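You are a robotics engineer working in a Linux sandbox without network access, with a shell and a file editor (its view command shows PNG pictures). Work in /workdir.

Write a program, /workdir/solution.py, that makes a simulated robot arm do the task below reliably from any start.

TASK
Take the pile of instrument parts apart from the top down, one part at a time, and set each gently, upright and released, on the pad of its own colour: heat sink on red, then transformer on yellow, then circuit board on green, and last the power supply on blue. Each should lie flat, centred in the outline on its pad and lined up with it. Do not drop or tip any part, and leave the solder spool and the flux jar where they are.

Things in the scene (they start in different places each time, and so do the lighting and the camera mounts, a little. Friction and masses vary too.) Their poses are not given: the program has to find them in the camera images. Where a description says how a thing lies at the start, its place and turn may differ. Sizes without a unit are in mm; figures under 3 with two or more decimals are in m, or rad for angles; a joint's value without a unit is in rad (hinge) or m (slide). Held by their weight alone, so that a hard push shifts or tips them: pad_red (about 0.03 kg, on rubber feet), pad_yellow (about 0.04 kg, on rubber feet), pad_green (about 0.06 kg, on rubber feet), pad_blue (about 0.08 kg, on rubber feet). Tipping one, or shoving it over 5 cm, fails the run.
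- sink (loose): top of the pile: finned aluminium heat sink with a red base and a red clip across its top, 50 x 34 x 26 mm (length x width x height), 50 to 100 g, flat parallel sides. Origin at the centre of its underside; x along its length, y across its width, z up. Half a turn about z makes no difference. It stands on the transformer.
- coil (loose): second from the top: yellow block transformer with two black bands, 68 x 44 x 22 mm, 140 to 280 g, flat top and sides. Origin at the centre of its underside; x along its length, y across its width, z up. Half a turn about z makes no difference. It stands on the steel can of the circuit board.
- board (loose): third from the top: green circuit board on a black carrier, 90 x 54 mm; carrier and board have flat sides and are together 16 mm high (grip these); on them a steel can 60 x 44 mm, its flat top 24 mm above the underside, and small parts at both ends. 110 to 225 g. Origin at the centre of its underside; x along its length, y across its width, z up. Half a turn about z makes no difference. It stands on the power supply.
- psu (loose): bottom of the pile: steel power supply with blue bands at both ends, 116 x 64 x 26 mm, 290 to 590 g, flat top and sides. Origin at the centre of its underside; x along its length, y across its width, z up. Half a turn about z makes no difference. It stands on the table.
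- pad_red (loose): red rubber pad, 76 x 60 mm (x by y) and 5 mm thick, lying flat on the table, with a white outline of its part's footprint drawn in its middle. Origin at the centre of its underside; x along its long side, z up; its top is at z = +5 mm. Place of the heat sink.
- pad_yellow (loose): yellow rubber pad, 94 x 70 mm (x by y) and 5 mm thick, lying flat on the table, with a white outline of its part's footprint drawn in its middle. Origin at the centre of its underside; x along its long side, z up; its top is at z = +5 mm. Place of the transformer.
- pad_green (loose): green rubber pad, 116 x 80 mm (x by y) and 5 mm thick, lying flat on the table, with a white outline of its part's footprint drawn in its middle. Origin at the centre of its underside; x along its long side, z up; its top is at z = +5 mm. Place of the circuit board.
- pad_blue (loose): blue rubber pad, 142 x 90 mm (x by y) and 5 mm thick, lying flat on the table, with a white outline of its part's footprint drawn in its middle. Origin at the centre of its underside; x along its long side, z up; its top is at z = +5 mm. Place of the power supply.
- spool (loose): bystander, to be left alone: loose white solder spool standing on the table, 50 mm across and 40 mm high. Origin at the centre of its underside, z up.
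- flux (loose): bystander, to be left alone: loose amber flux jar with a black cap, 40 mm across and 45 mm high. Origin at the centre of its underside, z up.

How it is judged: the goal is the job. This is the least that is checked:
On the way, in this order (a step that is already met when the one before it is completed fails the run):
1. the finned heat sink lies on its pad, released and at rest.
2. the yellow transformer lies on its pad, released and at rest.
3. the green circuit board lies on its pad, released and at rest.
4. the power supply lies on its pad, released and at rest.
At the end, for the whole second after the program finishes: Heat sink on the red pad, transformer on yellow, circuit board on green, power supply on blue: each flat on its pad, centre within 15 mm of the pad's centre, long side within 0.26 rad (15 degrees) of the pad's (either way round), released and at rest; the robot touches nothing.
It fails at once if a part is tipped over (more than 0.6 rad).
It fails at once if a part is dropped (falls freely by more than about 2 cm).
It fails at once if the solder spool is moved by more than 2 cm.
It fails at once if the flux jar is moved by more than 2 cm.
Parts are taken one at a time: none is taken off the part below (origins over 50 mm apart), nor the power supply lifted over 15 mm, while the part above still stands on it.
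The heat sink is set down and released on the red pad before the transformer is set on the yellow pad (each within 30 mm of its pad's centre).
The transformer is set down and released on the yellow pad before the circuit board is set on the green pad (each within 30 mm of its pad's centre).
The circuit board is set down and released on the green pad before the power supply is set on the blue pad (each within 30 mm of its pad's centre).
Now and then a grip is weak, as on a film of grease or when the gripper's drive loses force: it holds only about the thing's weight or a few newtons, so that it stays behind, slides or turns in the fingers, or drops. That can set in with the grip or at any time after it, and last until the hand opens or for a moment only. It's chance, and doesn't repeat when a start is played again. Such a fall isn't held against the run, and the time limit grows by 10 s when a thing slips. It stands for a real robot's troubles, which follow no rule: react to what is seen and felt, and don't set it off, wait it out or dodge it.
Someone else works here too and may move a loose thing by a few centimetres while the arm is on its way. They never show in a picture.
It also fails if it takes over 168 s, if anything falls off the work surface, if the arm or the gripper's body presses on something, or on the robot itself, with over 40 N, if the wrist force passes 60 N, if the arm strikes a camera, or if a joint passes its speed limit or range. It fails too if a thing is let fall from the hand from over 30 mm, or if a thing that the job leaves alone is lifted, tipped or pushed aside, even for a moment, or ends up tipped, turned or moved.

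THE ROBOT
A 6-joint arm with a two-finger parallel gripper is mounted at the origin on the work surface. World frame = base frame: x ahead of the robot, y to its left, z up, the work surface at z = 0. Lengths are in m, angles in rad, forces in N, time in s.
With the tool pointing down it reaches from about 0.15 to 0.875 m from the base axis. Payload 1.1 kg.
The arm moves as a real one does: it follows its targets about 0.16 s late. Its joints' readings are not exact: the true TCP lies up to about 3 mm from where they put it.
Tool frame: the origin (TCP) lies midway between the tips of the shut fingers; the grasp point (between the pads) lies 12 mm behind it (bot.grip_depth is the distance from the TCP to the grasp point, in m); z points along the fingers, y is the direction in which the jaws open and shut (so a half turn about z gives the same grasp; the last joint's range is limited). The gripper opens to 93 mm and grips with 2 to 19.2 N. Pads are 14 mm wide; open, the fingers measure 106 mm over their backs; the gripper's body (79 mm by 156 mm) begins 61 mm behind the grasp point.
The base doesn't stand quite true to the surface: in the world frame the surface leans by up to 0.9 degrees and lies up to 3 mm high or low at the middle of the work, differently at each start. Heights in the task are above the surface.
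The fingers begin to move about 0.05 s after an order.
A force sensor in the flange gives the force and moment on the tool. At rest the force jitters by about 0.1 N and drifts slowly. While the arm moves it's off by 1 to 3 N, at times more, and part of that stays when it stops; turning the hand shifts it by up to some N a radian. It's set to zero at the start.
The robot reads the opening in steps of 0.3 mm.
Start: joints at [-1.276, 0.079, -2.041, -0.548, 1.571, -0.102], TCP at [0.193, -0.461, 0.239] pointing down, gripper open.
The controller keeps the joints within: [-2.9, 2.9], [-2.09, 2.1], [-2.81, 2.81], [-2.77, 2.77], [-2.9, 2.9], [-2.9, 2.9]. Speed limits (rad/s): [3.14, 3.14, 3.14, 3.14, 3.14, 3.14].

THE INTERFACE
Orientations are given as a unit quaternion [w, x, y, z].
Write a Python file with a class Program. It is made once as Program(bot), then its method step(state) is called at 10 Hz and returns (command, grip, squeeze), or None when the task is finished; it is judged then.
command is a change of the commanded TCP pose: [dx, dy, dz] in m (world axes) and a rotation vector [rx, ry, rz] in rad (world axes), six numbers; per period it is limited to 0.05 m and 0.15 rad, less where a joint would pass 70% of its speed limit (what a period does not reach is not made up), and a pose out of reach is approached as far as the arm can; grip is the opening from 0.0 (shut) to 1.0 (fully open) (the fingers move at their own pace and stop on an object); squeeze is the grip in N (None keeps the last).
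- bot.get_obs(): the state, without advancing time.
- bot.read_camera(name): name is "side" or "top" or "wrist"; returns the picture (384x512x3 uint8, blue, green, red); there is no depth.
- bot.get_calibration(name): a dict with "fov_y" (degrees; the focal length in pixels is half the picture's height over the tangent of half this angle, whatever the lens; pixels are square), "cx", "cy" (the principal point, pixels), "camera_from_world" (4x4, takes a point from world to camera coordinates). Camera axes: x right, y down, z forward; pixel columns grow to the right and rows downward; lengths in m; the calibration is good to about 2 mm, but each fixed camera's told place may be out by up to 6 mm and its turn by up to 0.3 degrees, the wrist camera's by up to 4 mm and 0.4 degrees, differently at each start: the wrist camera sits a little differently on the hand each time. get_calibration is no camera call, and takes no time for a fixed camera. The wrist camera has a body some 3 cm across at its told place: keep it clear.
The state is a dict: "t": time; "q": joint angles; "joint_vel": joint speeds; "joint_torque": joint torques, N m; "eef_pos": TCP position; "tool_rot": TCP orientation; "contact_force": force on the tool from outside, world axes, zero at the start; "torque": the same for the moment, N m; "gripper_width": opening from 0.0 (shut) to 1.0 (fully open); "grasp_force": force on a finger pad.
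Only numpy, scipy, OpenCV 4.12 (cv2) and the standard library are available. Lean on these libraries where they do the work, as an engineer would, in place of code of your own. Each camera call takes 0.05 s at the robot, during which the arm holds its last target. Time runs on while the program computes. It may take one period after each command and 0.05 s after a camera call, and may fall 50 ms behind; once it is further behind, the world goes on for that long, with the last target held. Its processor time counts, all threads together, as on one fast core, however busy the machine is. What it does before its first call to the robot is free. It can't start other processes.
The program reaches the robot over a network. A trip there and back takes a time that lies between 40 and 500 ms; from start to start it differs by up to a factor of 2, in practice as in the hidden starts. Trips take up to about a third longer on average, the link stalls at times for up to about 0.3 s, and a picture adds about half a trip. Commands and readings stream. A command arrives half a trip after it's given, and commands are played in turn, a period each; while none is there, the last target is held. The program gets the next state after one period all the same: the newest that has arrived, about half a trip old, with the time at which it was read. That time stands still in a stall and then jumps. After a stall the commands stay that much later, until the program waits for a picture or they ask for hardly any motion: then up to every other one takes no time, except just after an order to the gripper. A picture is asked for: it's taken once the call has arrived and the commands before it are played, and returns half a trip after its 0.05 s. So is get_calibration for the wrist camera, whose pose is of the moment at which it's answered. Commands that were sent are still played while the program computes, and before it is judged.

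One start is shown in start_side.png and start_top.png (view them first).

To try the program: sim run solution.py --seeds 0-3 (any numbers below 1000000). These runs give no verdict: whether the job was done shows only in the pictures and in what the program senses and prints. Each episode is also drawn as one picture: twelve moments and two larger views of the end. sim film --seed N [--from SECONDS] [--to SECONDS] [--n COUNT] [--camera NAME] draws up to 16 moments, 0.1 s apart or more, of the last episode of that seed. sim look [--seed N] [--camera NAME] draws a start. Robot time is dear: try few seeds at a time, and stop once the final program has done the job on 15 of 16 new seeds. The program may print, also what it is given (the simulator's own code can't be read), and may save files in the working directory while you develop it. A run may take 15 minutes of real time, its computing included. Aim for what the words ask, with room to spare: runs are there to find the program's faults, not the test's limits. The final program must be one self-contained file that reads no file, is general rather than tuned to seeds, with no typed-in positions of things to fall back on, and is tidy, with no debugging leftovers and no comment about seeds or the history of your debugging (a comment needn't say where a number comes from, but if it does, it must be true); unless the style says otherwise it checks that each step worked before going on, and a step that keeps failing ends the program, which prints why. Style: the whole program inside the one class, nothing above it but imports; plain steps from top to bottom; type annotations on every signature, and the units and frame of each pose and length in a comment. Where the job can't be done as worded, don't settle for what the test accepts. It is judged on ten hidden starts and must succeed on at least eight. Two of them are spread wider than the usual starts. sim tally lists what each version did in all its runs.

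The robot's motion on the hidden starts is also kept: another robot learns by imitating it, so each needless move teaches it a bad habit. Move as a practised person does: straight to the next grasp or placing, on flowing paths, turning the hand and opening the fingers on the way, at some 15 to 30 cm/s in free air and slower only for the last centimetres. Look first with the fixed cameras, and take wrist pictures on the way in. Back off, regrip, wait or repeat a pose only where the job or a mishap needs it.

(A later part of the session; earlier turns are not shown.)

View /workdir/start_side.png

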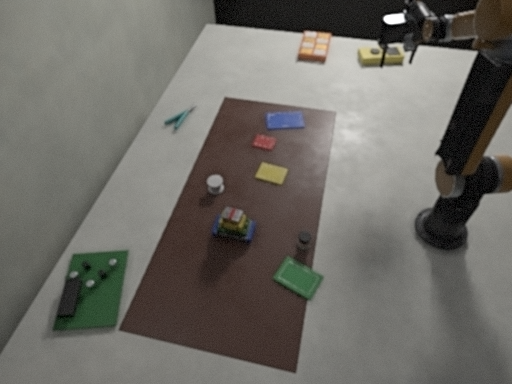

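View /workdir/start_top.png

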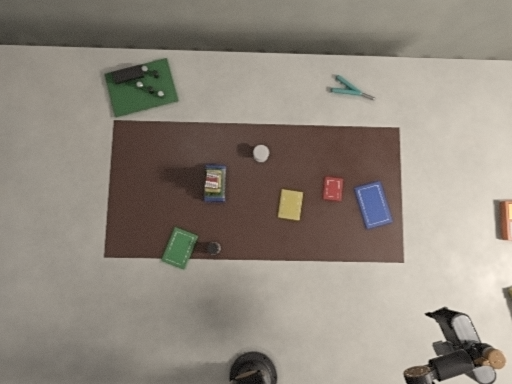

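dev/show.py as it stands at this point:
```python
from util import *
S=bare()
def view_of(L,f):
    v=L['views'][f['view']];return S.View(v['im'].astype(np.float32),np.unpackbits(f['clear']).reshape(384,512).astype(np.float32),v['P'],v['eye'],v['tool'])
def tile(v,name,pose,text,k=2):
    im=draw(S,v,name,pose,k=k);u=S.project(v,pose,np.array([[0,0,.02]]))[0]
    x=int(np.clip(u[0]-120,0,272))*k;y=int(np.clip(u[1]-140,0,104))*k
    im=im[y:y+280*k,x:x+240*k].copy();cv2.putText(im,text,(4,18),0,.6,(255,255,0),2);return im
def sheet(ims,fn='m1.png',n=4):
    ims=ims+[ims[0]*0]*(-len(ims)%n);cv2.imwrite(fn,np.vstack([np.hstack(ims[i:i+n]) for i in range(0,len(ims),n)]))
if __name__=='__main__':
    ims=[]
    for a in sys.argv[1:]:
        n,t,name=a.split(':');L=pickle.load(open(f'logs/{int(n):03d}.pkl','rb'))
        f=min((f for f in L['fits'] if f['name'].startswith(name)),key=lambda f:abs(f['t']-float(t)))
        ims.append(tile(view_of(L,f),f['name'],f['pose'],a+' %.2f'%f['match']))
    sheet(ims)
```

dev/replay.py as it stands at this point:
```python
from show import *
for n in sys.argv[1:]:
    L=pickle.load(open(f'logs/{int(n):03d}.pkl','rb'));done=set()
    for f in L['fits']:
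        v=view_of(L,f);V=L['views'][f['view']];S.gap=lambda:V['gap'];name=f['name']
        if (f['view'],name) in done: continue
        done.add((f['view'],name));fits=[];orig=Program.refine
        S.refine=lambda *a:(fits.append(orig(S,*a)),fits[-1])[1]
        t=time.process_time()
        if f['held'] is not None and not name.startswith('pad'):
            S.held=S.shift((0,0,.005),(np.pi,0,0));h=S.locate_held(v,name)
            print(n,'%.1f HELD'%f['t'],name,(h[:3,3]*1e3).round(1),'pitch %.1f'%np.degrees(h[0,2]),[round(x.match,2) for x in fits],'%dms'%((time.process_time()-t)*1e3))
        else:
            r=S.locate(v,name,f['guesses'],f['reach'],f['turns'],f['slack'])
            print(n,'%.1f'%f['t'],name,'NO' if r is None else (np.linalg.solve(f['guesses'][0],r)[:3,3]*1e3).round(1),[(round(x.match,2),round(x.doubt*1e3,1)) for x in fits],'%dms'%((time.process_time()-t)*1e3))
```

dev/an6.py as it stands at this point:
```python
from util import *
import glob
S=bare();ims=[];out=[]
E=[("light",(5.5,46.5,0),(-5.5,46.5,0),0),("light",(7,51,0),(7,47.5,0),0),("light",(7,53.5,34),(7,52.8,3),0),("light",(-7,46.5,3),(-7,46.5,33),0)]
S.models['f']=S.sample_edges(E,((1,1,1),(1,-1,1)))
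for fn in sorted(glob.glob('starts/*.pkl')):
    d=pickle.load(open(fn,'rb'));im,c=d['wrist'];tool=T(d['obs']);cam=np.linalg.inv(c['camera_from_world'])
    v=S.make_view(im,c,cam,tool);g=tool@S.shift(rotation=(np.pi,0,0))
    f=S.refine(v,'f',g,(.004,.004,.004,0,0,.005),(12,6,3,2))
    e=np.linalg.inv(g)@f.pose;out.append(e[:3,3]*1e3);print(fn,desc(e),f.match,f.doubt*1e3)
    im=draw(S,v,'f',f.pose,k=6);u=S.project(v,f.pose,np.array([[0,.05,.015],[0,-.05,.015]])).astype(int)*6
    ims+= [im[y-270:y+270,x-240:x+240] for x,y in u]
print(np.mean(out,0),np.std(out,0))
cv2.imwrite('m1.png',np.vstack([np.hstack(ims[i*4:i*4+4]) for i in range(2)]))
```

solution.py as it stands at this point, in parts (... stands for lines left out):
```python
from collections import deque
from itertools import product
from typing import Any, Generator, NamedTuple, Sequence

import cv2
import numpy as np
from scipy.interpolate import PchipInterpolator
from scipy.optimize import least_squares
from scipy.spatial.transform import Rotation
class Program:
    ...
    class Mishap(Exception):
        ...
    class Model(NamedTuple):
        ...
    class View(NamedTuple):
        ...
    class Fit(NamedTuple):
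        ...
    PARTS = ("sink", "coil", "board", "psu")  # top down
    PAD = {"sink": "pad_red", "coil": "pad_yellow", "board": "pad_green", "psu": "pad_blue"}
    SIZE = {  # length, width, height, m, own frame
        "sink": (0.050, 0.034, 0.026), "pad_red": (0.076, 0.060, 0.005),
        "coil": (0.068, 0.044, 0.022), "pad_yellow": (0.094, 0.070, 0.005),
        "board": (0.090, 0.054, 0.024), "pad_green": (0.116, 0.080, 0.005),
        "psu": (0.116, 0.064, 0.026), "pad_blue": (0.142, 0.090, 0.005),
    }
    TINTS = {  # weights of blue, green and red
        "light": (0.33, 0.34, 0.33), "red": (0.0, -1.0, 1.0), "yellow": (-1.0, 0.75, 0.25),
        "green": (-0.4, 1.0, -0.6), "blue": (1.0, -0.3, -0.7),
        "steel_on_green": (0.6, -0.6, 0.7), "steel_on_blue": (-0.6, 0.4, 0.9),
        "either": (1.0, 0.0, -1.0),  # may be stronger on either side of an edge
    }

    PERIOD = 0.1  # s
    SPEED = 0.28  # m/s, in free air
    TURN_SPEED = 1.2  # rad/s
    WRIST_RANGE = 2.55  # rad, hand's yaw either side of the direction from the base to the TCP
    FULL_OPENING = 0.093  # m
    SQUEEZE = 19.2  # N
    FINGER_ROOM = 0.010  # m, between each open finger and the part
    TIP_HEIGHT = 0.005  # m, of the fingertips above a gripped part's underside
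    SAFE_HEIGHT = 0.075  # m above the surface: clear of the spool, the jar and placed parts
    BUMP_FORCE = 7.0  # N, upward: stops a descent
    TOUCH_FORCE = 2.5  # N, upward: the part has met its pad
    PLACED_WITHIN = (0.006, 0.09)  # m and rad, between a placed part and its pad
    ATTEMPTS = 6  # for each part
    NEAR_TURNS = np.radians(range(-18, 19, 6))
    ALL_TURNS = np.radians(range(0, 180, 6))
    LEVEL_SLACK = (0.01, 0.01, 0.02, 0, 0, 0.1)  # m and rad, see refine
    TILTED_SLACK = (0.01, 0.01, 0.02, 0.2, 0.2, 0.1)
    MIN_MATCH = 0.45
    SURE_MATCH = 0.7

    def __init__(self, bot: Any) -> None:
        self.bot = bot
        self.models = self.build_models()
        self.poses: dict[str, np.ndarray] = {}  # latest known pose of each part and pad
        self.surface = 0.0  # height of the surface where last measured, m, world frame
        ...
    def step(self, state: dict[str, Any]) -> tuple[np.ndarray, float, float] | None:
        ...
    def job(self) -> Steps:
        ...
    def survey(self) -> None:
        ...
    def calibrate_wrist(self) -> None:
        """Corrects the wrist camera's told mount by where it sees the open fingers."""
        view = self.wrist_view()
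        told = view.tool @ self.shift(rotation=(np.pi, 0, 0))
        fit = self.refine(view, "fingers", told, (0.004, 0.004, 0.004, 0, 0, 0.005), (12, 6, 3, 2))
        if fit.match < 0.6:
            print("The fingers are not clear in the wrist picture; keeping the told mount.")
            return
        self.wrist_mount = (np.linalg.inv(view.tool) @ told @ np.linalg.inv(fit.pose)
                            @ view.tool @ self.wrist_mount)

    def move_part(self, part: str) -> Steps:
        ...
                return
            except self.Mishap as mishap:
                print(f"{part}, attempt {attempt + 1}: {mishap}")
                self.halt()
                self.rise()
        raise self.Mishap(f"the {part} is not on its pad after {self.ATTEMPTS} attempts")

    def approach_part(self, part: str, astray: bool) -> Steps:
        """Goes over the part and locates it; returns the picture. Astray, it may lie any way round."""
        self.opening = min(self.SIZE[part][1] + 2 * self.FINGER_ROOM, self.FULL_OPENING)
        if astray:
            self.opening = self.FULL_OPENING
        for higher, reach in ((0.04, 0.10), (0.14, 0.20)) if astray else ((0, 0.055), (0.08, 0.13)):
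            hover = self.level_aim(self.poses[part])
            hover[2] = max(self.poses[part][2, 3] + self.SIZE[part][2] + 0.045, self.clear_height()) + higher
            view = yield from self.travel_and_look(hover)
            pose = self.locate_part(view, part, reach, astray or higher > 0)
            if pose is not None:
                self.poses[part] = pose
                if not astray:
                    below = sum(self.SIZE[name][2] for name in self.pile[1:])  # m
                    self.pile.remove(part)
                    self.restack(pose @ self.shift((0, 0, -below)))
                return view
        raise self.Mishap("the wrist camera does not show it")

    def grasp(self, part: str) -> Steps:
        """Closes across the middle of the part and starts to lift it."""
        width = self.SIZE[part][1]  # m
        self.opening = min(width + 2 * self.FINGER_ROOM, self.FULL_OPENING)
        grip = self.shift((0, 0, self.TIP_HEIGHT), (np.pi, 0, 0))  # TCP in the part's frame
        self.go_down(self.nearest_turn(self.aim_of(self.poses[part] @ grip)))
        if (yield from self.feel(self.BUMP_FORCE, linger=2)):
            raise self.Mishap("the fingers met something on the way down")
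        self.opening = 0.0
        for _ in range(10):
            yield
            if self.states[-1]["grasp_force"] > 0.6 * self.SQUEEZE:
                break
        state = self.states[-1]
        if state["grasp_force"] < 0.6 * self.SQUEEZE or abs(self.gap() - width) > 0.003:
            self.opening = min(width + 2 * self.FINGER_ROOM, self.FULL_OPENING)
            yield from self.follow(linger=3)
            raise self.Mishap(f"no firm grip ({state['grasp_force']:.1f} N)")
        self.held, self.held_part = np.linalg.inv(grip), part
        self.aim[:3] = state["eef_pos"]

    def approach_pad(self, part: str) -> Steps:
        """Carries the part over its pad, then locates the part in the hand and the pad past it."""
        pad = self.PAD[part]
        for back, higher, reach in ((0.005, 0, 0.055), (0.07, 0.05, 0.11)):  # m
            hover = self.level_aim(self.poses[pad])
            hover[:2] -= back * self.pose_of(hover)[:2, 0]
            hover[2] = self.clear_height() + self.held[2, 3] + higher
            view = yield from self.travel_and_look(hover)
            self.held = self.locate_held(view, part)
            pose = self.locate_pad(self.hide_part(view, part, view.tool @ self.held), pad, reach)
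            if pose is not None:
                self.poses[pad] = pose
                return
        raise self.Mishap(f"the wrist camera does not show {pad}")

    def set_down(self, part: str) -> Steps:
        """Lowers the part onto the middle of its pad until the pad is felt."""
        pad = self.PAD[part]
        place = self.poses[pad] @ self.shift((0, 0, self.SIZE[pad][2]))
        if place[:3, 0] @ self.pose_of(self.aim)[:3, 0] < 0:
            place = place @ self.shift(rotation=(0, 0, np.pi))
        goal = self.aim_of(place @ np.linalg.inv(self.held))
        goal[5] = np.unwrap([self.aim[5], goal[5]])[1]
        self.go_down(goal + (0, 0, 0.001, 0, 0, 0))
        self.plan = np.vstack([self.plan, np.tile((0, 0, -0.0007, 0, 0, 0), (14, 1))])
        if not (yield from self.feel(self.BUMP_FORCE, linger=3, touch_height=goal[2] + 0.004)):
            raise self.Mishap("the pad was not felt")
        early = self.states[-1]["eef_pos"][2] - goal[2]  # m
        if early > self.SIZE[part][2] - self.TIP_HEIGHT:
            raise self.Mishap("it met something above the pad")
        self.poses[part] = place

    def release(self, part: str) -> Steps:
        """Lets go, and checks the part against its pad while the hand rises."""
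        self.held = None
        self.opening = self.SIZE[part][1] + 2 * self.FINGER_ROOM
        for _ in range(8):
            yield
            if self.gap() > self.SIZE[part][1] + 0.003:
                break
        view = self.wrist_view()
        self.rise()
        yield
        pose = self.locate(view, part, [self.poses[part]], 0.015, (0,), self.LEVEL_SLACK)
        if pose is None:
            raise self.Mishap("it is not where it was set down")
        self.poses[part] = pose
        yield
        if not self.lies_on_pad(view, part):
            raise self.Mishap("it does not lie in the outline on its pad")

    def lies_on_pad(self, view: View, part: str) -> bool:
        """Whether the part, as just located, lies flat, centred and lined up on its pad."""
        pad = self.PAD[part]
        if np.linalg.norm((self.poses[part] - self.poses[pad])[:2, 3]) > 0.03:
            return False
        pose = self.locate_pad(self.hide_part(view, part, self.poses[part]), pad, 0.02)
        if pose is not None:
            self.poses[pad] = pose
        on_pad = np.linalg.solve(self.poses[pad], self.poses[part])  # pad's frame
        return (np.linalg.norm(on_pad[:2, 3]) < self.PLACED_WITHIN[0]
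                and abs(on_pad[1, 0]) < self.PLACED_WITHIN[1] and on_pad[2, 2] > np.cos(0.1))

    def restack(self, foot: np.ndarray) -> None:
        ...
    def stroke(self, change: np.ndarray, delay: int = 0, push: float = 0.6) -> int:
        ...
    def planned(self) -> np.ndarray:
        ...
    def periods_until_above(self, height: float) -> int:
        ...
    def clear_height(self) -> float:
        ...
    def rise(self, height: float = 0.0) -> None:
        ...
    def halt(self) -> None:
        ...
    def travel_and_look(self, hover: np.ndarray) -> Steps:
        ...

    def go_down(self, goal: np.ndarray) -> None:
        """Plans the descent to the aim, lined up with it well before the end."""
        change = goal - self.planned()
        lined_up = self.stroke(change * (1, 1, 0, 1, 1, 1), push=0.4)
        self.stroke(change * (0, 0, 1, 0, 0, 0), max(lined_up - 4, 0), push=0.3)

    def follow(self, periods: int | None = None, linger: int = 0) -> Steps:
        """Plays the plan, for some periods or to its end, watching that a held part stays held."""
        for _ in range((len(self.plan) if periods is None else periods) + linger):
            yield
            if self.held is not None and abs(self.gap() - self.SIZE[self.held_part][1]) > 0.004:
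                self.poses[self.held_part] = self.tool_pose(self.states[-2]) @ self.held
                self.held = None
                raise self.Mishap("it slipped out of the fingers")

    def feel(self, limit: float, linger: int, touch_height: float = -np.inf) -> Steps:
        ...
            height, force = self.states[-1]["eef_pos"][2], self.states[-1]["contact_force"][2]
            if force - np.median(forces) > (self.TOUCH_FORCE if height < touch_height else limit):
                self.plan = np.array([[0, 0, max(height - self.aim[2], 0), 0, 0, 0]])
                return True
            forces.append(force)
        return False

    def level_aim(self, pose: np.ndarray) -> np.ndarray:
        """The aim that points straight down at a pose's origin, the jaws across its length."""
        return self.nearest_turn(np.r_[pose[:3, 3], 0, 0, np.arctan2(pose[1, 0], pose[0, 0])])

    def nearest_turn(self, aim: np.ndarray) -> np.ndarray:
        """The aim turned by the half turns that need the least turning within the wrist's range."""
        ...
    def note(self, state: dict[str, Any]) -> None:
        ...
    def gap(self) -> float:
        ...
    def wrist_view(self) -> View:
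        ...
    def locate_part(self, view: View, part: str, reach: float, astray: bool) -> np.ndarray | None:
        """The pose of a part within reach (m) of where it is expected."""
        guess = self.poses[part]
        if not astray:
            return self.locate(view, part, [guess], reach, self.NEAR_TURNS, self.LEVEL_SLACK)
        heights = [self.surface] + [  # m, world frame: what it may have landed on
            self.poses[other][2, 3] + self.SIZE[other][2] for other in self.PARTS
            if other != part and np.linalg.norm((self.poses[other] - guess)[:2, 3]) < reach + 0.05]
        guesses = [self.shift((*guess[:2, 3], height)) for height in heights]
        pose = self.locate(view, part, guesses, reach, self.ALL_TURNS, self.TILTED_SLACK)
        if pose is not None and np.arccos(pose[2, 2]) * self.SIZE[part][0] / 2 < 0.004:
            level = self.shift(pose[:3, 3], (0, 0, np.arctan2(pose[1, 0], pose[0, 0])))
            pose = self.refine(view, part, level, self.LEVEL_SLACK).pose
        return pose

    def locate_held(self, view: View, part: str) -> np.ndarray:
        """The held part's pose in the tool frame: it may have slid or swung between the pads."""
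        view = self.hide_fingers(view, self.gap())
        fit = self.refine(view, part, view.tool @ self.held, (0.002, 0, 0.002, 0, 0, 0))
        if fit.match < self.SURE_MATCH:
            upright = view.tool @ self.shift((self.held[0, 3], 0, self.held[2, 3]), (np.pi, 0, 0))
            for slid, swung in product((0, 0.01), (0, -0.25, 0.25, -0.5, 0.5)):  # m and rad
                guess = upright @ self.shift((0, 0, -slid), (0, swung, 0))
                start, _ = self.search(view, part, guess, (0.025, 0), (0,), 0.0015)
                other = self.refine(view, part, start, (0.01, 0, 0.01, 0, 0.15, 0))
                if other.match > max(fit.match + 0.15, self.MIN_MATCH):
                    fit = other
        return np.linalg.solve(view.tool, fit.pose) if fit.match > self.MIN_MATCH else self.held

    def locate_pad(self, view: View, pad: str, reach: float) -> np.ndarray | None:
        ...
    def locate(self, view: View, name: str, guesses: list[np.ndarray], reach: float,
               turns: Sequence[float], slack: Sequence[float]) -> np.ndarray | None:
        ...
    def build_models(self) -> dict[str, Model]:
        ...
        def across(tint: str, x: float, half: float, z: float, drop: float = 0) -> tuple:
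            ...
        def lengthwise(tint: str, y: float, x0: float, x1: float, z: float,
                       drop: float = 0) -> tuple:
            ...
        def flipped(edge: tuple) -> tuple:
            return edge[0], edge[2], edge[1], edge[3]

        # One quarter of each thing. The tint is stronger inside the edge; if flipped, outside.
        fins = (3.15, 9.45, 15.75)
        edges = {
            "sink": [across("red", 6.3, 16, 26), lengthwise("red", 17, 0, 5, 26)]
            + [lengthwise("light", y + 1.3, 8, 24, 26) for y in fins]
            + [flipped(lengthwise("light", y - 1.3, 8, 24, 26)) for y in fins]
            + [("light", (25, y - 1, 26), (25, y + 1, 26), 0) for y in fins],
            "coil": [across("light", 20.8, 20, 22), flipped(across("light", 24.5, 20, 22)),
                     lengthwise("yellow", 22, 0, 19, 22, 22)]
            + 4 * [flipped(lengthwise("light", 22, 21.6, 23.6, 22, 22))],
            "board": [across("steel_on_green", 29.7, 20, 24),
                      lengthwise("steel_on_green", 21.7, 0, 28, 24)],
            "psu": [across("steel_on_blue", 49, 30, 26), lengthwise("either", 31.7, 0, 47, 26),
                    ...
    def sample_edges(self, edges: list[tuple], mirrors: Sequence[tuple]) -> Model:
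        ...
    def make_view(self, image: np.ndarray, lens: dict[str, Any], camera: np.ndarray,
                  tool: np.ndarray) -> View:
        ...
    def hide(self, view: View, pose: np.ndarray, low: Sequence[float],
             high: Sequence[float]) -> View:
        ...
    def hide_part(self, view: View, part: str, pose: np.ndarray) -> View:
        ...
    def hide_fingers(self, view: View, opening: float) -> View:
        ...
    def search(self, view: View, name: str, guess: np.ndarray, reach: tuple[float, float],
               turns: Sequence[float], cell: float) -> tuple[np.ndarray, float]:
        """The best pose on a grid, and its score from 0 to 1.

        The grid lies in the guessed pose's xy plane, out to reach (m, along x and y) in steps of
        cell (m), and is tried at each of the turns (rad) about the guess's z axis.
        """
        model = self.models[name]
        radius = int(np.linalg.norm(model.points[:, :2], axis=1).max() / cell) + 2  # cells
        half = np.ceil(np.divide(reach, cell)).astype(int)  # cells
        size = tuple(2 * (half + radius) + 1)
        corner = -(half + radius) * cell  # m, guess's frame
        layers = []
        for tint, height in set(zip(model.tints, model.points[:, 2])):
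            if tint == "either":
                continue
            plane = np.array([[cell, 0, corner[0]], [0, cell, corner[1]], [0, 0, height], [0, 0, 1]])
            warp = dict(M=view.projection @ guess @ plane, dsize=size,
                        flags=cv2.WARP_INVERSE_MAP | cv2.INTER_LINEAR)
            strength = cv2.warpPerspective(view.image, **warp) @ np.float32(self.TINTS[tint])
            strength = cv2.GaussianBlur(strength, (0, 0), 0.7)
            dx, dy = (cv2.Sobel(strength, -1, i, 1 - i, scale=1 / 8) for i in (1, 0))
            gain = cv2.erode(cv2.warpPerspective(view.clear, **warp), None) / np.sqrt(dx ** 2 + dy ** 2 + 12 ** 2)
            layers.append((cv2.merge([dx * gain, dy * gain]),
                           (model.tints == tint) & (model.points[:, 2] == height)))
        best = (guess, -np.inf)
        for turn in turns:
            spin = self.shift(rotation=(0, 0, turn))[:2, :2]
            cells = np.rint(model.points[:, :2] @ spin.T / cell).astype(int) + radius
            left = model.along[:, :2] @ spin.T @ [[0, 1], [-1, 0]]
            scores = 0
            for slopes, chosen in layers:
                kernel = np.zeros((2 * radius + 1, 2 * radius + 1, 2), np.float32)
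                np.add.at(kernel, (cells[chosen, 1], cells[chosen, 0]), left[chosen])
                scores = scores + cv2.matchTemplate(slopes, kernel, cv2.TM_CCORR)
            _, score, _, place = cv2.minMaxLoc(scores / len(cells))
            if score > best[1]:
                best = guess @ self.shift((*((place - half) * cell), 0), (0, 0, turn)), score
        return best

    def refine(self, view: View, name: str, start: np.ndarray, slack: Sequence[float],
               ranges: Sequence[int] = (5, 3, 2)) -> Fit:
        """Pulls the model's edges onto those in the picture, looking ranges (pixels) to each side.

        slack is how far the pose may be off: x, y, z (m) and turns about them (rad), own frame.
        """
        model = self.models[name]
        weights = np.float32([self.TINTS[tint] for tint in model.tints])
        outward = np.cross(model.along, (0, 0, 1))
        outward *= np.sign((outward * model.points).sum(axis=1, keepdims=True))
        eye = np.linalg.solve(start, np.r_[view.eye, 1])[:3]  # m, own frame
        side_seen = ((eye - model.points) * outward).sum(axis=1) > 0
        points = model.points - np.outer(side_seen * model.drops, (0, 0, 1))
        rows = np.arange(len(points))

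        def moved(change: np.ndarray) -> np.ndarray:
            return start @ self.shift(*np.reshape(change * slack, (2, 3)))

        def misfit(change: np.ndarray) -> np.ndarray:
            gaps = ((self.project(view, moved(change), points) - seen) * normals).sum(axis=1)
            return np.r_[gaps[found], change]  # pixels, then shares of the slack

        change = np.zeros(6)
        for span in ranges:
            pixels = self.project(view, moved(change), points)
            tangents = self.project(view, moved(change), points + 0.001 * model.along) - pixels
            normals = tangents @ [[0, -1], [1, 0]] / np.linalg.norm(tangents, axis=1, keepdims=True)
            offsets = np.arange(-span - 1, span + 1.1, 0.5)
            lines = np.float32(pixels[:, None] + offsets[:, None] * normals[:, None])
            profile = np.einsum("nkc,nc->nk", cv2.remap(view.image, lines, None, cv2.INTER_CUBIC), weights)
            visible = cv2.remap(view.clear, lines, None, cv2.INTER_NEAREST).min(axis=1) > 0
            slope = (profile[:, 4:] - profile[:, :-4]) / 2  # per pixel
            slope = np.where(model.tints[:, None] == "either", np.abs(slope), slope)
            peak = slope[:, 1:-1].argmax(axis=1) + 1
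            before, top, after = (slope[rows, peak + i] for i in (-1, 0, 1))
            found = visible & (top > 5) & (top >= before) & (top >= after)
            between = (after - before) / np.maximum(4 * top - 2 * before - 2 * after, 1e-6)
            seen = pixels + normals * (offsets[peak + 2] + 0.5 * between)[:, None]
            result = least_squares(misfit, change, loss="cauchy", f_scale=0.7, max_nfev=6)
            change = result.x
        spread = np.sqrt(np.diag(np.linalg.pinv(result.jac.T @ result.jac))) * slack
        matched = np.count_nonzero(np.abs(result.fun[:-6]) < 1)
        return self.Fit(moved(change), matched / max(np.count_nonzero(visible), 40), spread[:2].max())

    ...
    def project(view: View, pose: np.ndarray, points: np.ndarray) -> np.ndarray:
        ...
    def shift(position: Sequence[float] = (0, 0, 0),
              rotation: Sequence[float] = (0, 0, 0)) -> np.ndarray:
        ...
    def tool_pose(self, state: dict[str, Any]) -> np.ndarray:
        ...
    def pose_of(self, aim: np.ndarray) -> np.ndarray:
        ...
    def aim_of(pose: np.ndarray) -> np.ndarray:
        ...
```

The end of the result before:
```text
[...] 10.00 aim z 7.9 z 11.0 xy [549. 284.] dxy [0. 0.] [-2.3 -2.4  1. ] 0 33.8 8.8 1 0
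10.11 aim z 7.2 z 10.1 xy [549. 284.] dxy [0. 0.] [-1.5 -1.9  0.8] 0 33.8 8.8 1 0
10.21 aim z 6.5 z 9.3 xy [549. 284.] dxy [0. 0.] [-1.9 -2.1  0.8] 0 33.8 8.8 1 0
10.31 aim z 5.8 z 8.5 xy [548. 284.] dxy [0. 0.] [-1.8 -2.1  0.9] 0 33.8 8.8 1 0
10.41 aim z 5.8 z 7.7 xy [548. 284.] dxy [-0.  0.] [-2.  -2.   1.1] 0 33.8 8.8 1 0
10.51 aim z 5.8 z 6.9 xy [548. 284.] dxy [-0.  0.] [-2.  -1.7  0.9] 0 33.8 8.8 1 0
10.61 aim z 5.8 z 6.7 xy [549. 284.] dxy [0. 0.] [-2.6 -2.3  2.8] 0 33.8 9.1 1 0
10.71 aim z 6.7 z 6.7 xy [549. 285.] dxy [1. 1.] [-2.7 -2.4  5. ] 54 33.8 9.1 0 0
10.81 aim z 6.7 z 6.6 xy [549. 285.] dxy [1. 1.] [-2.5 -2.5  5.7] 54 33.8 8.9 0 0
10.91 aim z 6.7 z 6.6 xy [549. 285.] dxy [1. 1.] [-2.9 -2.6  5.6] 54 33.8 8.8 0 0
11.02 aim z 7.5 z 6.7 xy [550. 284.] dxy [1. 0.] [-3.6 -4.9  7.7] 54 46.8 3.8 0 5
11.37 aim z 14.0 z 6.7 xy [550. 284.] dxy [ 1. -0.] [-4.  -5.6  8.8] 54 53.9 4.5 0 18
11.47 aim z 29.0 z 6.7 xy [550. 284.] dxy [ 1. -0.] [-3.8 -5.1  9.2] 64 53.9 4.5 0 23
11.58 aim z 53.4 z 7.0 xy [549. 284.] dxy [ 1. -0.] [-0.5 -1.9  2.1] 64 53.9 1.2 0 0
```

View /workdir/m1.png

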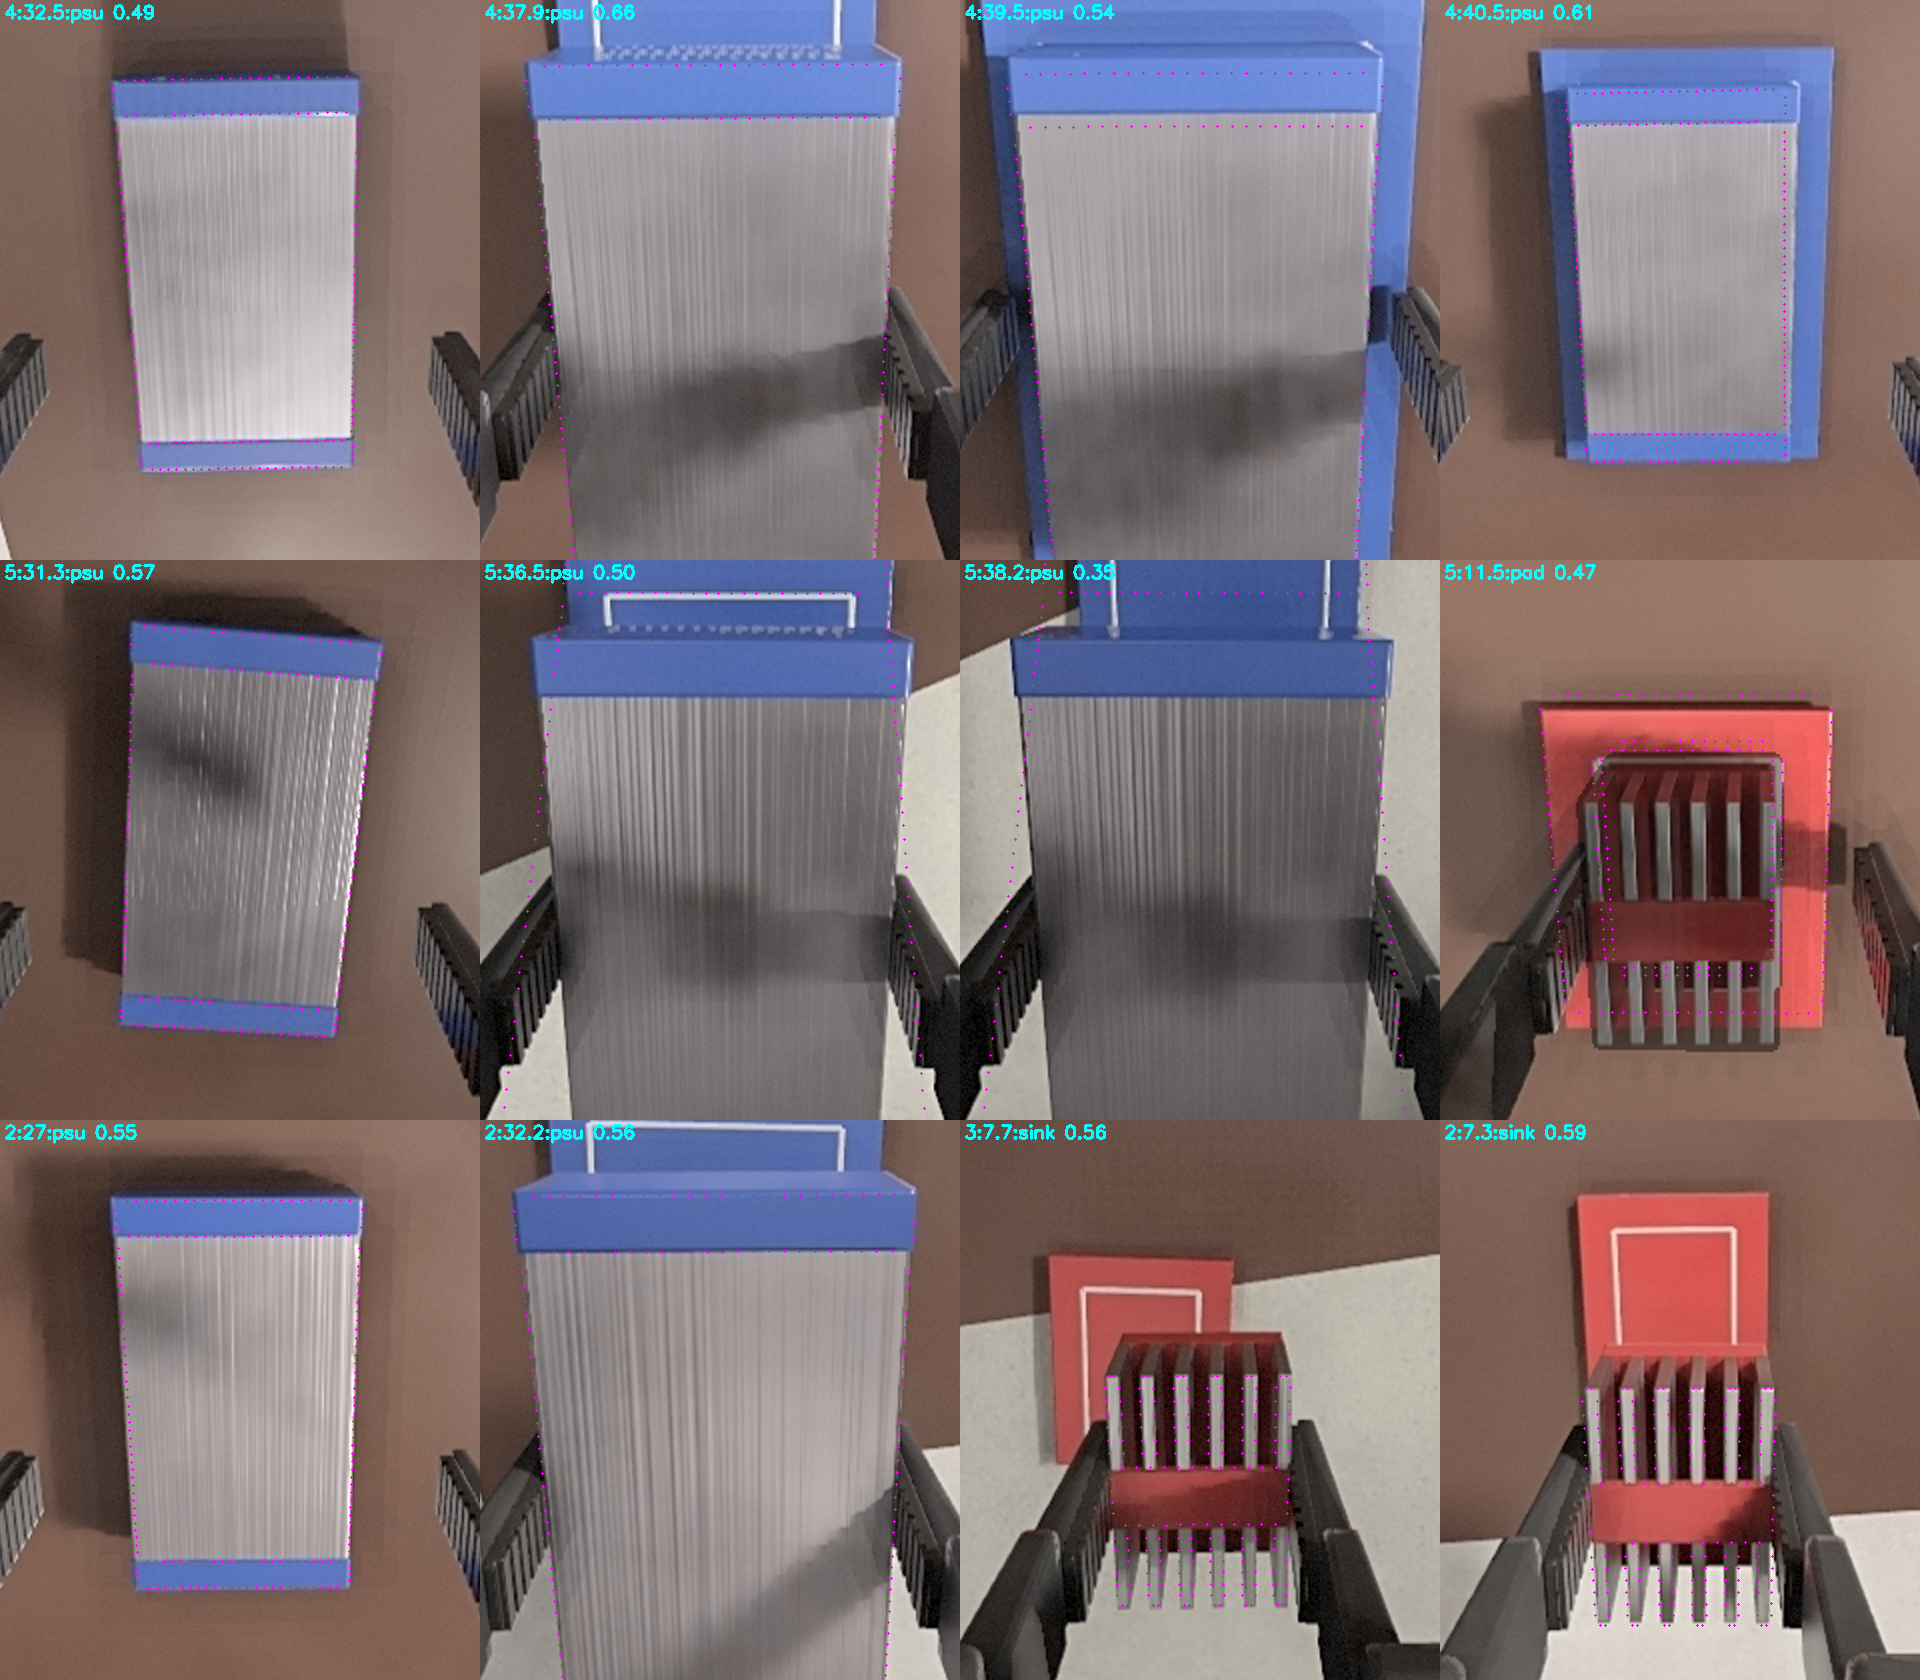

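```bash
cd /workdir; cat > dev/edges.py <<'E'
from show import *
name=sys.argv[1]
for n in sys.argv[2:]:
    L=pickle.load(open(f'logs/{int(n):03d}.pkl','rb'))
    F=[f for f in L['fits'] if f['name']==name]
    for f in F[:2]:
        v=view_of(L,f);pose=f['pose'] if f['held'] is None else v.tool@S.shift((0,0,.005),(np.pi,0,0))
        o=rect(v.image,v.projection@pose,0,0,.026,0,.07,.04,.0002,False)
        print(n,'%.1f'%f['t'])
        for nm,pr,c in (('side+',o[:,420:560].mean(1)[10:70],0),('side-',o[::-1,420:560].mean(1)[10:70],0),('inner',o[80:320].mean(0)[::-1][75:135],1)):
            ax=38-np.arange(60)*.2 if c==0 else 54.8-np.arange(60)*.2
            out=[]
            for w in ((.33,.34,.33),(1,0,-1),(-.6,.4,.9)):
                d=np.gradient(pr@np.array(w));i=np.argmax(abs(d));out.append('%.1f (%+.0f)'%(ax[i],d[i]*2.5))
            print('   ',nm,*out)
E
python3 dev/edges.py psu 0 1 2 3 4 5
```

```text
0 32.5
    side+ 31.8 (+47) 32.0 (+5) 31.8 (+29)
    side- 32.2 (+52) 32.8 (+3) 32.2 (+34)
    inner 49.0 (+8) 48.6 (-15) 49.0 (+17)
0 37.0
    side+ 31.2 (+61) 31.6 (+8) 31.2 (+37)
    side- 31.8 (+61) 31.8 (+10) 31.8 (+36)
    inner 49.6 (+38) 49.8 (-35) 49.6 (+53)
1 43.0
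    side+ 32.2 (+110) 32.0 (+13) 32.2 (+70)
    side- 32.4 (+58) 32.8 (+3) 32.4 (+38)
    inner 48.8 (+18) 48.8 (-17) 48.8 (+26)
1 46.8
    side+ 32.0 (+17) 32.2 (+8) 31.6 (+7)
    side- 31.4 (+81) 33.8 (+29) 31.4 (+69)
    inner 49.0 (+15) 49.0 (-25) 49.0 (+30)
2 27.0
    side+ 32.8 (+45) 33.0 (+2) 32.8 (+30)
    side- 32.0 (+84) 32.0 (+6) 32.0 (+54)
    inner 49.0 (+33) 48.8 (-23) 49.0 (+39)
2 32.2
    side+ 31.8 (+46) 32.6 (+9) 31.8 (+29)
    side- 31.8 (+59) 32.4 (+8) 31.8 (+38)
    inner 48.2 (+70) 48.2 (-27) 48.2 (+70)
3 31.2
    side+ 31.0 (+47) 31.6 (+5) 31.0 (+30)
    side- 32.6 (+39) 32.4 (+3) 32.6 (+26)
    inner 48.8 (+14) 48.4 (-15) 48.6 (+21)
3 34.9
    side+ 31.2 (+74) 31.8 (+6) 31.2 (+49)
    side- 32.2 (+69) 32.4 (+9) 32.2 (+42)
    inner 49.2 (+46) 49.0 (-31) 49.2 (+57)
4 32.5
    side+ 31.6 (+35) 32.2 (+4) 31.6 (+21)
    side- 31.6 (+60) 32.0 (+5) 31.6 (+39)
    inner 49.0 (+27) 48.6 (-16) 49.0 (+30)
4 37.9
    side+ 31.0 (+85) 31.6 (+6) 31.0 (+56)
    side- 32.0 (+43) 32.0 (+10) 32.0 (+23)
    inner 48.4 (+42) 48.6 (-32) 48.4 (+54)
5 31.3
    side+ 31.6 (+119) 31.6 (+7) 31.6 (+79)
    side- 32.2 (+48) 32.8 (+2) 32.2 (+31)
    inner 48.8 (-10) 48.2 (-15) 47.8 (+16)
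5 36.5
    side+ 30.8 (+63) 31.4 (+4) 30.8 (+42)
    side- 32.2 (-73) 32.2 (+3) 32.2 (-54)
    inner 48.8 (+35) 48.8 (-30) 48.8 (+47)
```

```bash
cd /workdir; python3 - <<'E'
s=open('solution.py').read()
def rep(a,b):
    global s
    assert s.count(a)==1,(s.count(a),a)
    s=s.replace(a,b)
def between(a,b,new):
    global s
    i=s.index(a);j=s.index(b,i);s=s[:i]+new+s[j:]
between('            "psu": [across(','            "pile": [','''            "psu": 2 * [across("steel_on_blue", 48.8, 30, 26)]
            + [lengthwise("steel_on_any", 31.7, 0, 47, 26), lengthwise("blue", 32.1, 50, 57, 26, 26)],
''')
rep('"either": (1.0, 0.0, -1.0),  # may be stronger on either side of an edge','"steel_on_any": (-0.6, 0.4, 0.9),  # this one may be stronger on either side of an edge')
rep('''            if tint == "either":
                continue
''','')
rep('''layers.append((cv2.merge([dx * gain, dy * gain]),
''','''layers.append((tint, cv2.merge([dx * gain, dy * gain]),
''')
rep("for slopes, chosen in layers:","for tint, slopes, chosen in layers:")
rep("""                scores = scores + cv2.matchTemplate(slopes, kernel, cv2.TM_CCORR)
""","""                agreement = cv2.matchTemplate(slopes, kernel, cv2.TM_CCORR)
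                scores = scores + (np.abs(agreement) if tint == "steel_on_any" else agreement)
""")
rep('== "either"','== "steel_on_any"')
rep("ranges: Sequence[int] = (5, 3, 2)","ranges: Sequence[float] = (0.003, 0.002, 0.001)")
rep("looking ranges (pixels) to each side","looking ranges (m) to each side")
rep("(12, 6, 3, 2))","(0.006, 0.003, 0.001))")
rep("""        for span in ranges:
""","""        for distance in ranges:
""")
rep("""            offsets = np.arange(-span - 1, span + 1.1, 0.5)
""","""            span = max(2, round(distance / 0.001 * np.linalg.norm(tangents, axis=1).mean()))  # pixels
            offsets = np.arange(-span - 1, span + 1.1, 0.5)
""")
between('    def approach_part','    def approach_pad','''    def approach_part(self, part: str, astray: bool) -> Steps:
        """Goes over the part and locates it; returns the picture. Astray, it may lie any way round."""
        self.open_for(part)
        for higher, reach in ((0, 0.10), (0.12, 0.20)) if astray else ((0, 0.055), (0.08, 0.13)):  # m
            hover = self.level_aim(self.poses[part])
            top = self.poses[part][2, 3] + self.SIZE[part][2]  # m, world frame
            hover[2] = max(top + 0.045, self.clear_height() + 0.04 * astray) + higher
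            view = yield from self.travel_and_look(hover)
            pose = self.locate_part(view, part, reach, astray or higher > 0)
            if pose is None:
                continue
            self.poses[part] = pose
            if not astray:
                self.pile.remove(part)
                below = sum(self.SIZE[name][2] for name in self.pile)  # m
                self.restack(pose @ self.shift((0, 0, -below)))
            return view
        raise self.Mishap("the wrist camera does not show it")

    def grasp(self, part: str) -> Steps:
        """Closes across the middle of the part; grips afresh if the grip feels weak."""
        grip = self.shift((0, 0, self.TIP_HEIGHT), (np.pi, 0, 0))  # TCP in the part's frame
        self.go_down(self.nearest_turn(self.aim_of(self.poses[part] @ grip)))
        if (yield from self.feel(linger=2)):
            raise self.Mishap("the fingers met something on the way down")
        for _ in range(2):
            self.opening = 0.0
            firm = yield from self.wait_for(lambda: self.states[-1]["grasp_force"] > 0.6 * self.SQUEEZE)
            if firm and abs(self.gap() - self.SIZE[part][1]) < 0.003:
                self.held, self.held_part = np.linalg.inv(grip), part
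                self.aim[:3] = self.states[-1]["eef_pos"]
                return
            yield from self.let_go(part)
        raise self.Mishap("the fingers got no firm grip on it")

''')
rep("self.feel(self.BUMP_FORCE, linger=3, touch_height=goal[2] + 0.004)","self.feel(linger=3, touch_height=goal[2] + 0.004)")
between('        self.held = None\n        self.opening = self.SIZE','        view = self.wrist_view()','        yield from self.let_go(part)\n')
between('        pose = self.locate_pad(self.hide_part(view, part, self.poses[part])','        on_pad =','''        pose = self.locate_pad(self.hide_part(view, part, self.poses[part]), pad, 0.055)
        if pose is None:
            return False
        self.poses[pad] = pose
''')
between('    def follow','    def level_aim','''    def follow(self, periods: int | None = None) -> Steps:
        """Plays the plan, for some periods or to its end, watching that a held part stays held."""
        for _ in range(len(self.plan) if periods is None else periods):
            yield
            if self.held is not None and self.gap() < self.SIZE[self.held_part][1] - 0.014:
                lost = self.tool_pose(self.states[-2]) @ self.held
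                lost[2, 3] = max(self.supports(self.held_part, lost, 0.04))
                self.poses[self.held_part], self.held = lost, None
                raise self.Mishap("it slipped out of the fingers")

    def feel(self, linger: int, touch_height: float = -np.inf) -> Steps:
        """Plays a descent, and linger periods more; returns True, easing off, if pushed up.

        It takes BUMP_FORCE, or just TOUCH_FORCE with the TCP below touch_height (m, world frame).
        """
        forces = deque((state["contact_force"][2] for state in self.states), maxlen=9)  # N
        for _ in range(len(self.plan) + linger):
            yield from self.follow(periods=1)
            height, force = self.states[-1]["eef_pos"][2], self.states[-1]["contact_force"][2]
            if force - np.median(forces) > (self.TOUCH_FORCE if height < touch_height else self.BUMP_FORCE):
                self.plan = np.array([[0, 0, max(height + 0.001 - self.aim[2], 0), 0, 0, 0]])
                return True
            forces.append(force)
        return False

    def wait_for(self, condition: Callable[[], bool]) -> Steps:
        """Waits up to a second for the condition; returns whether it came true."""
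        for _ in range(10):
            yield
            if condition():
                return True
        return False

    def open_for(self, part: str) -> None:
        self.opening = self.SIZE[part][1] + 2 * self.FINGER_ROOM

    def let_go(self, part: str) -> Steps:
        self.held = None
        self.open_for(part)
        if not (yield from self.wait_for(lambda: self.gap() > self.SIZE[part][1] + 0.003)):
            raise self.Mishap("the fingers did not open")

''')
between("        heights = [self.surface] + [","        pose = self.locate(view, part, guesses","""        guesses = [self.shift((*guess[:2, 3], height))
                   for height in self.supports(part, guess, reach + 0.05)]
""")
rep("    def locate_held(",'''    def supports(self, part: str, near: np.ndarray, reach: float) -> list[float]:
        """The heights (m, world frame) of what a part may have landed on within reach (m) of a pose."""
        return [self.surface] + [
            self.poses[other][2, 3] + self.SIZE[other][2] for other in self.PARTS
            if other != part and np.linalg.norm((self.poses[other] - near)[:2, 3]) < reach]

    def locate_held(''')
rep("product((0, 0.01),","product((0.002, 0.012),")
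rep("if other.match > max(fit.match + 0.15, self.MIN_MATCH):","if other.match > max(fit.match + 0.15, self.SURE_MATCH):")
rep("SURE_MATCH = 0.7","SURE_MATCH = 0.6")
rep("TOUCH_FORCE = 2.5","TOUCH_FORCE = 2.0")
rep("import Any, Generator","import Any, Callable, Generator")
open('solution.py','w').write(s)
E
python3 dev/replay.py 0 1 2 3 4 5| sed 's/np.float64//g' | grep -e psu -e NO -e HELD -e "5 11" -e pad_blue; python3 dev/an6.py >/dev/null
```

```text
0 8.9 HELD sink [-2.5  0.   9.9] pitch -0.0 [(0.8)] 11ms
0 18.6 HELD coil [1.3 0.  3. ] pitch -0.0 [(0.97)] 10ms
0 28.1 HELD board [1.3 0.  3.9] pitch -0.0 [(0.83)] 8ms
0 32.5 psu [3.5 0.6 0.2] [((0.99), (0.1)), ((0.99), (0.1))] 67ms
0 37.0 HELD psu [0.6 0.  5.8] pitch 0.0 [(0.89)] 11ms
0 37.0 pad_blue [ 6.3  1.3 -2.8] [((0.23), (10.0)), ((1.0), (0.3))] 41ms
0 39.6 psu [ 1.9  0.2 -0.3] [((0.88), (0.1)), ((0.88), (0.1))] 25ms
0 39.7 pad_blue [ 0.1  0.6 -0.5] [((1.0), (0.1)), ((0.35), (10.0))] 36ms
1 6.6 HELD sink [-1.  -0.   7.4] pitch 0.0 [(0.9)] 10ms
1 14.6 HELD coil [1.6 0.  2.4] pitch 0.0 [(0.97)] 8ms
1 19.4 HELD coil [1.8 0.  0.4] pitch -0.0 [(0.97)] 9ms
1 24.4 HELD coil [1.2 0.  2.2] pitch 0.0 [(0.97)] 8ms
1 29.4 HELD coil [-4.   0.  12.7] pitch 0.0 [(0.93)] 9ms
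1 37.4 HELD board [0.3 0.  5.4] pitch 0.0 [(0.71)] 9ms
1 43.0 psu [ 0.2 -1.5 -0.4] [((0.99), (0.1)), ((0.99), (0.1))] 49ms
1 46.8 HELD psu [ 0.4 -0.   4.1] pitch 0.0 [(0.79)] 8ms
1 46.8 pad_blue [ 4.4 -5.8 -1.6] [((0.0), (10.0)), ((1.0), (0.2))] 26ms
1 48.6 psu [1.7 0.6 0.2] [((0.95), (0.1)), ((0.95), (0.1))] 20ms
1 48.8 pad_blue [ 0.1 -0.8 -0.1] [((1.0), (0.1)), ((0.24), (10.0))] 33ms
2 7.3 HELD sink [-1.3 -0.   4.7] pitch -0.0 [(0.58), (0.39), (0.5), (0.42), (0.45), (0.41), (0.34), (0.47), (0.42), (0.41), (0.39)] 136ms
2 15.7 HELD coil [ 0.1 -0.   3.8] pitch 0.0 [(0.83)] 9ms
2 23.3 HELD board [-0.6 -0.   6.3] pitch -0.0 [(0.96)] 10ms
2 27.0 psu [-3.3  0.3 -3.4] [((0.82), (0.2)), ((0.82), (0.2))] 67ms
2 32.2 HELD psu [-0.2  0.   2.9] pitch 0.0 [(0.78)] 12ms
2 32.2 pad_blue [-0.2  4.2  4.3] [((1.0), (0.2)), ((1.0), (0.2))] 39ms
2 33.8 psu [ 1.   1.1 -0.9] [((0.87), (0.1)), ((0.56), (0.1))] 26ms
2 33.9 pad_blue [ 0.2 -0.8 -1.2] [((1.0), (0.1)), ((0.34), (10.0))] 38ms
3 7.7 HELD sink [-1.7 -0.   9.4] pitch 0.0 [(0.51), (0.5), (0.54), (0.54), (0.36), (0.41), (0.54), (0.48), (0.27), (0.45), (0.36)] 139ms
3 17.0 HELD coil [1.  0.  4.9] pitch -0.0 [(0.93)] 8ms
3 26.3 HELD board [ 0.5 -0.   7.4] pitch 0.0 [(0.87)] 10ms
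3 31.2 psu [-0.3 -1.2 -1. ] [((0.99), (0.1)), ((0.99), (0.1))] 67ms
3 34.9 HELD psu [0.5 0.  4.1] pitch -0.0 [(0.78)] 13ms
3 34.9 pad_blue [ 2.5 -6.3 -2.3] [((0.71), (10.0)), ((1.0), (0.2))] 38ms
3 36.7 psu [ 1.3 -0.2 -1. ] [((0.92), (0.1)), ((0.92), (0.1))] 21ms
3 36.8 pad_blue [-0.3  0.8 -1.1] [((1.0), (0.1)), ((0.25), (10.0))] 37ms
4 10.0 HELD sink [-3.6 -0.   7.5] pitch 0.0 [(0.92)] 10ms
4 19.8 HELD coil [0.3 0.  4.6] pitch -0.0 [(0.86)] 8ms
4 28.3 HELD board [-0.1 -0.   5.1] pitch -0.0 [(0.97)] 7ms
4 32.5 psu [-2.8  0.6 -0.4] [((0.97), (0.1)), ((0.97), (0.1))] 49ms
4 37.9 HELD psu [-0.5  0.   5.8] pitch -0.0 [(0.82)] 9ms
4 37.9 pad_blue [-3.8 -4.7  2.3] [((0.0), (10.0)), ((1.0), (0.2))] 25ms
4 39.5 psu [ 2.3 -0.3  0.4] [((0.88), (0.1)), ((0.53), (10.0))] 21ms
4 40.5 psu [ 2.3 -0.4  5.3] [((0.31), (0.7)), ((0.96), (0.3))] 226ms
4 41.4 psu [ 4.4 -0.8  7.2] [((0.3), (0.8)), ((0.95), (0.4)), ((0.8), (0.4)), ((0.7), (2.1))] 1371ms
4 41.4 pad_blue [-0.2 -0.8 -0.5] [((1.0), (0.1)), ((1.0), (0.1))] 39ms
5 8.1 HELD sink [-1.5  0.   7.9] pitch 0.0 [(0.82)] 10ms
5 11.4 sink [ 3.1  7.9 -0.7] [((0.55), (10.0)), ((0.96), (0.2))] 21ms
5 11.5 pad_red [-3.9 -9.1 -0.8] [((0.25), (10.0)), ((0.49), (0.4))] 27ms
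5 18.2 HELD coil [0.2 0.  7.7] pitch 0.0 [(0.92)] 8ms
5 26.3 HELD board [ 0.7 -0.   3.7] pitch 0.0 [(0.72)] 8ms
5 31.3 psu [-0.9  1.7 -1.1] [((0.95), (0.1)), ((0.93), (0.1))] 55ms
5 36.5 HELD psu [0.1 0.  4.9] pitch -0.0 [(0.8)] 11ms
5 36.5 pad_blue NO [((0.0), (10.0)), ((0.13), (10.0))] 34ms
5 38.2 HELD psu [ 0.  -0.   5.2] pitch 0.0 [(0.84)] 10ms
5 38.2 pad_blue NO [((0.95), (10.0)), ((0.96), (10.0))] 106ms
5 39.4 HELD psu [ 0.1 -0.   4.9] pitch 0.0 [(0.81)] 8ms
5 39.4 pad_blue NO [((0.2), (4.1)), ((0.8), (4.0))] 32ms
5 40.8 HELD psu [ 0.  -0.   5.3] pitch 0.0 [(0.84)] 8ms
5 40.8 pad_blue NO [((0.95), (10.0)), ((0.77), (10.0))] 95ms
5 42.0 HELD psu [0.1 0.  4.9] pitch -0.0 [(0.78)] 8ms
5 42.0 pad_blue NO [((0.23), (10.0)), ((0.13), (10.0))] 32ms
5 43.4 HELD psu [0.  0.  5.2] pitch -0.0 [(0.85)] 7ms
5 43.4 pad_blue NO [((0.96), (10.0)), ((0.76), (10.0))] 100ms
5 44.6 HELD psu [ 0.1 -0.   4.9] pitch 0.0 [(0.8)] 9ms
5 44.6 pad_blue [ 2.3 -0.1  0.9] [((0.99), (0.2)), ((0.99), (0.2))] 39ms
5 45.9 psu [2.3 1.4 1.7] [((0.83), (0.1)), ((0.45), (10.0))] 23ms
5 46.0 pad_blue [-0.8  0.1  0.7] [((1.0), (0.1)), ((0.45), (10.0))] 34ms
Traceback (most recent call last):
  File "/workdir/dev/an6.py", line 9, in <module>
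    f=S.refine(v,'f',g,(.004,.004,.004,0,0,.005),(12,6,3,2))
  File "/workdir/solution.py", line 626, in refine
    profile = np.einsum("nkc,nc->nk", cv2.remap(view.image, lines, None, cv2.INTER_CUBIC), weights)
                                      ~~~~~~~~~^^^^^^^^^^^^^^^^^^^^^^^^^^^^^^^^^^^^^^^^^^
cv2.error: OpenCV(4.12.0) /io/opencv/modules/imgproc/src/imgwarp.cpp:1713: error: (-215:Assertion failed) dst.cols < SHRT_MAX && dst.rows < SHRT_MAX && src.cols < SHRT_MAX && src.rows < SHRT_MAX in function 'remap'
```

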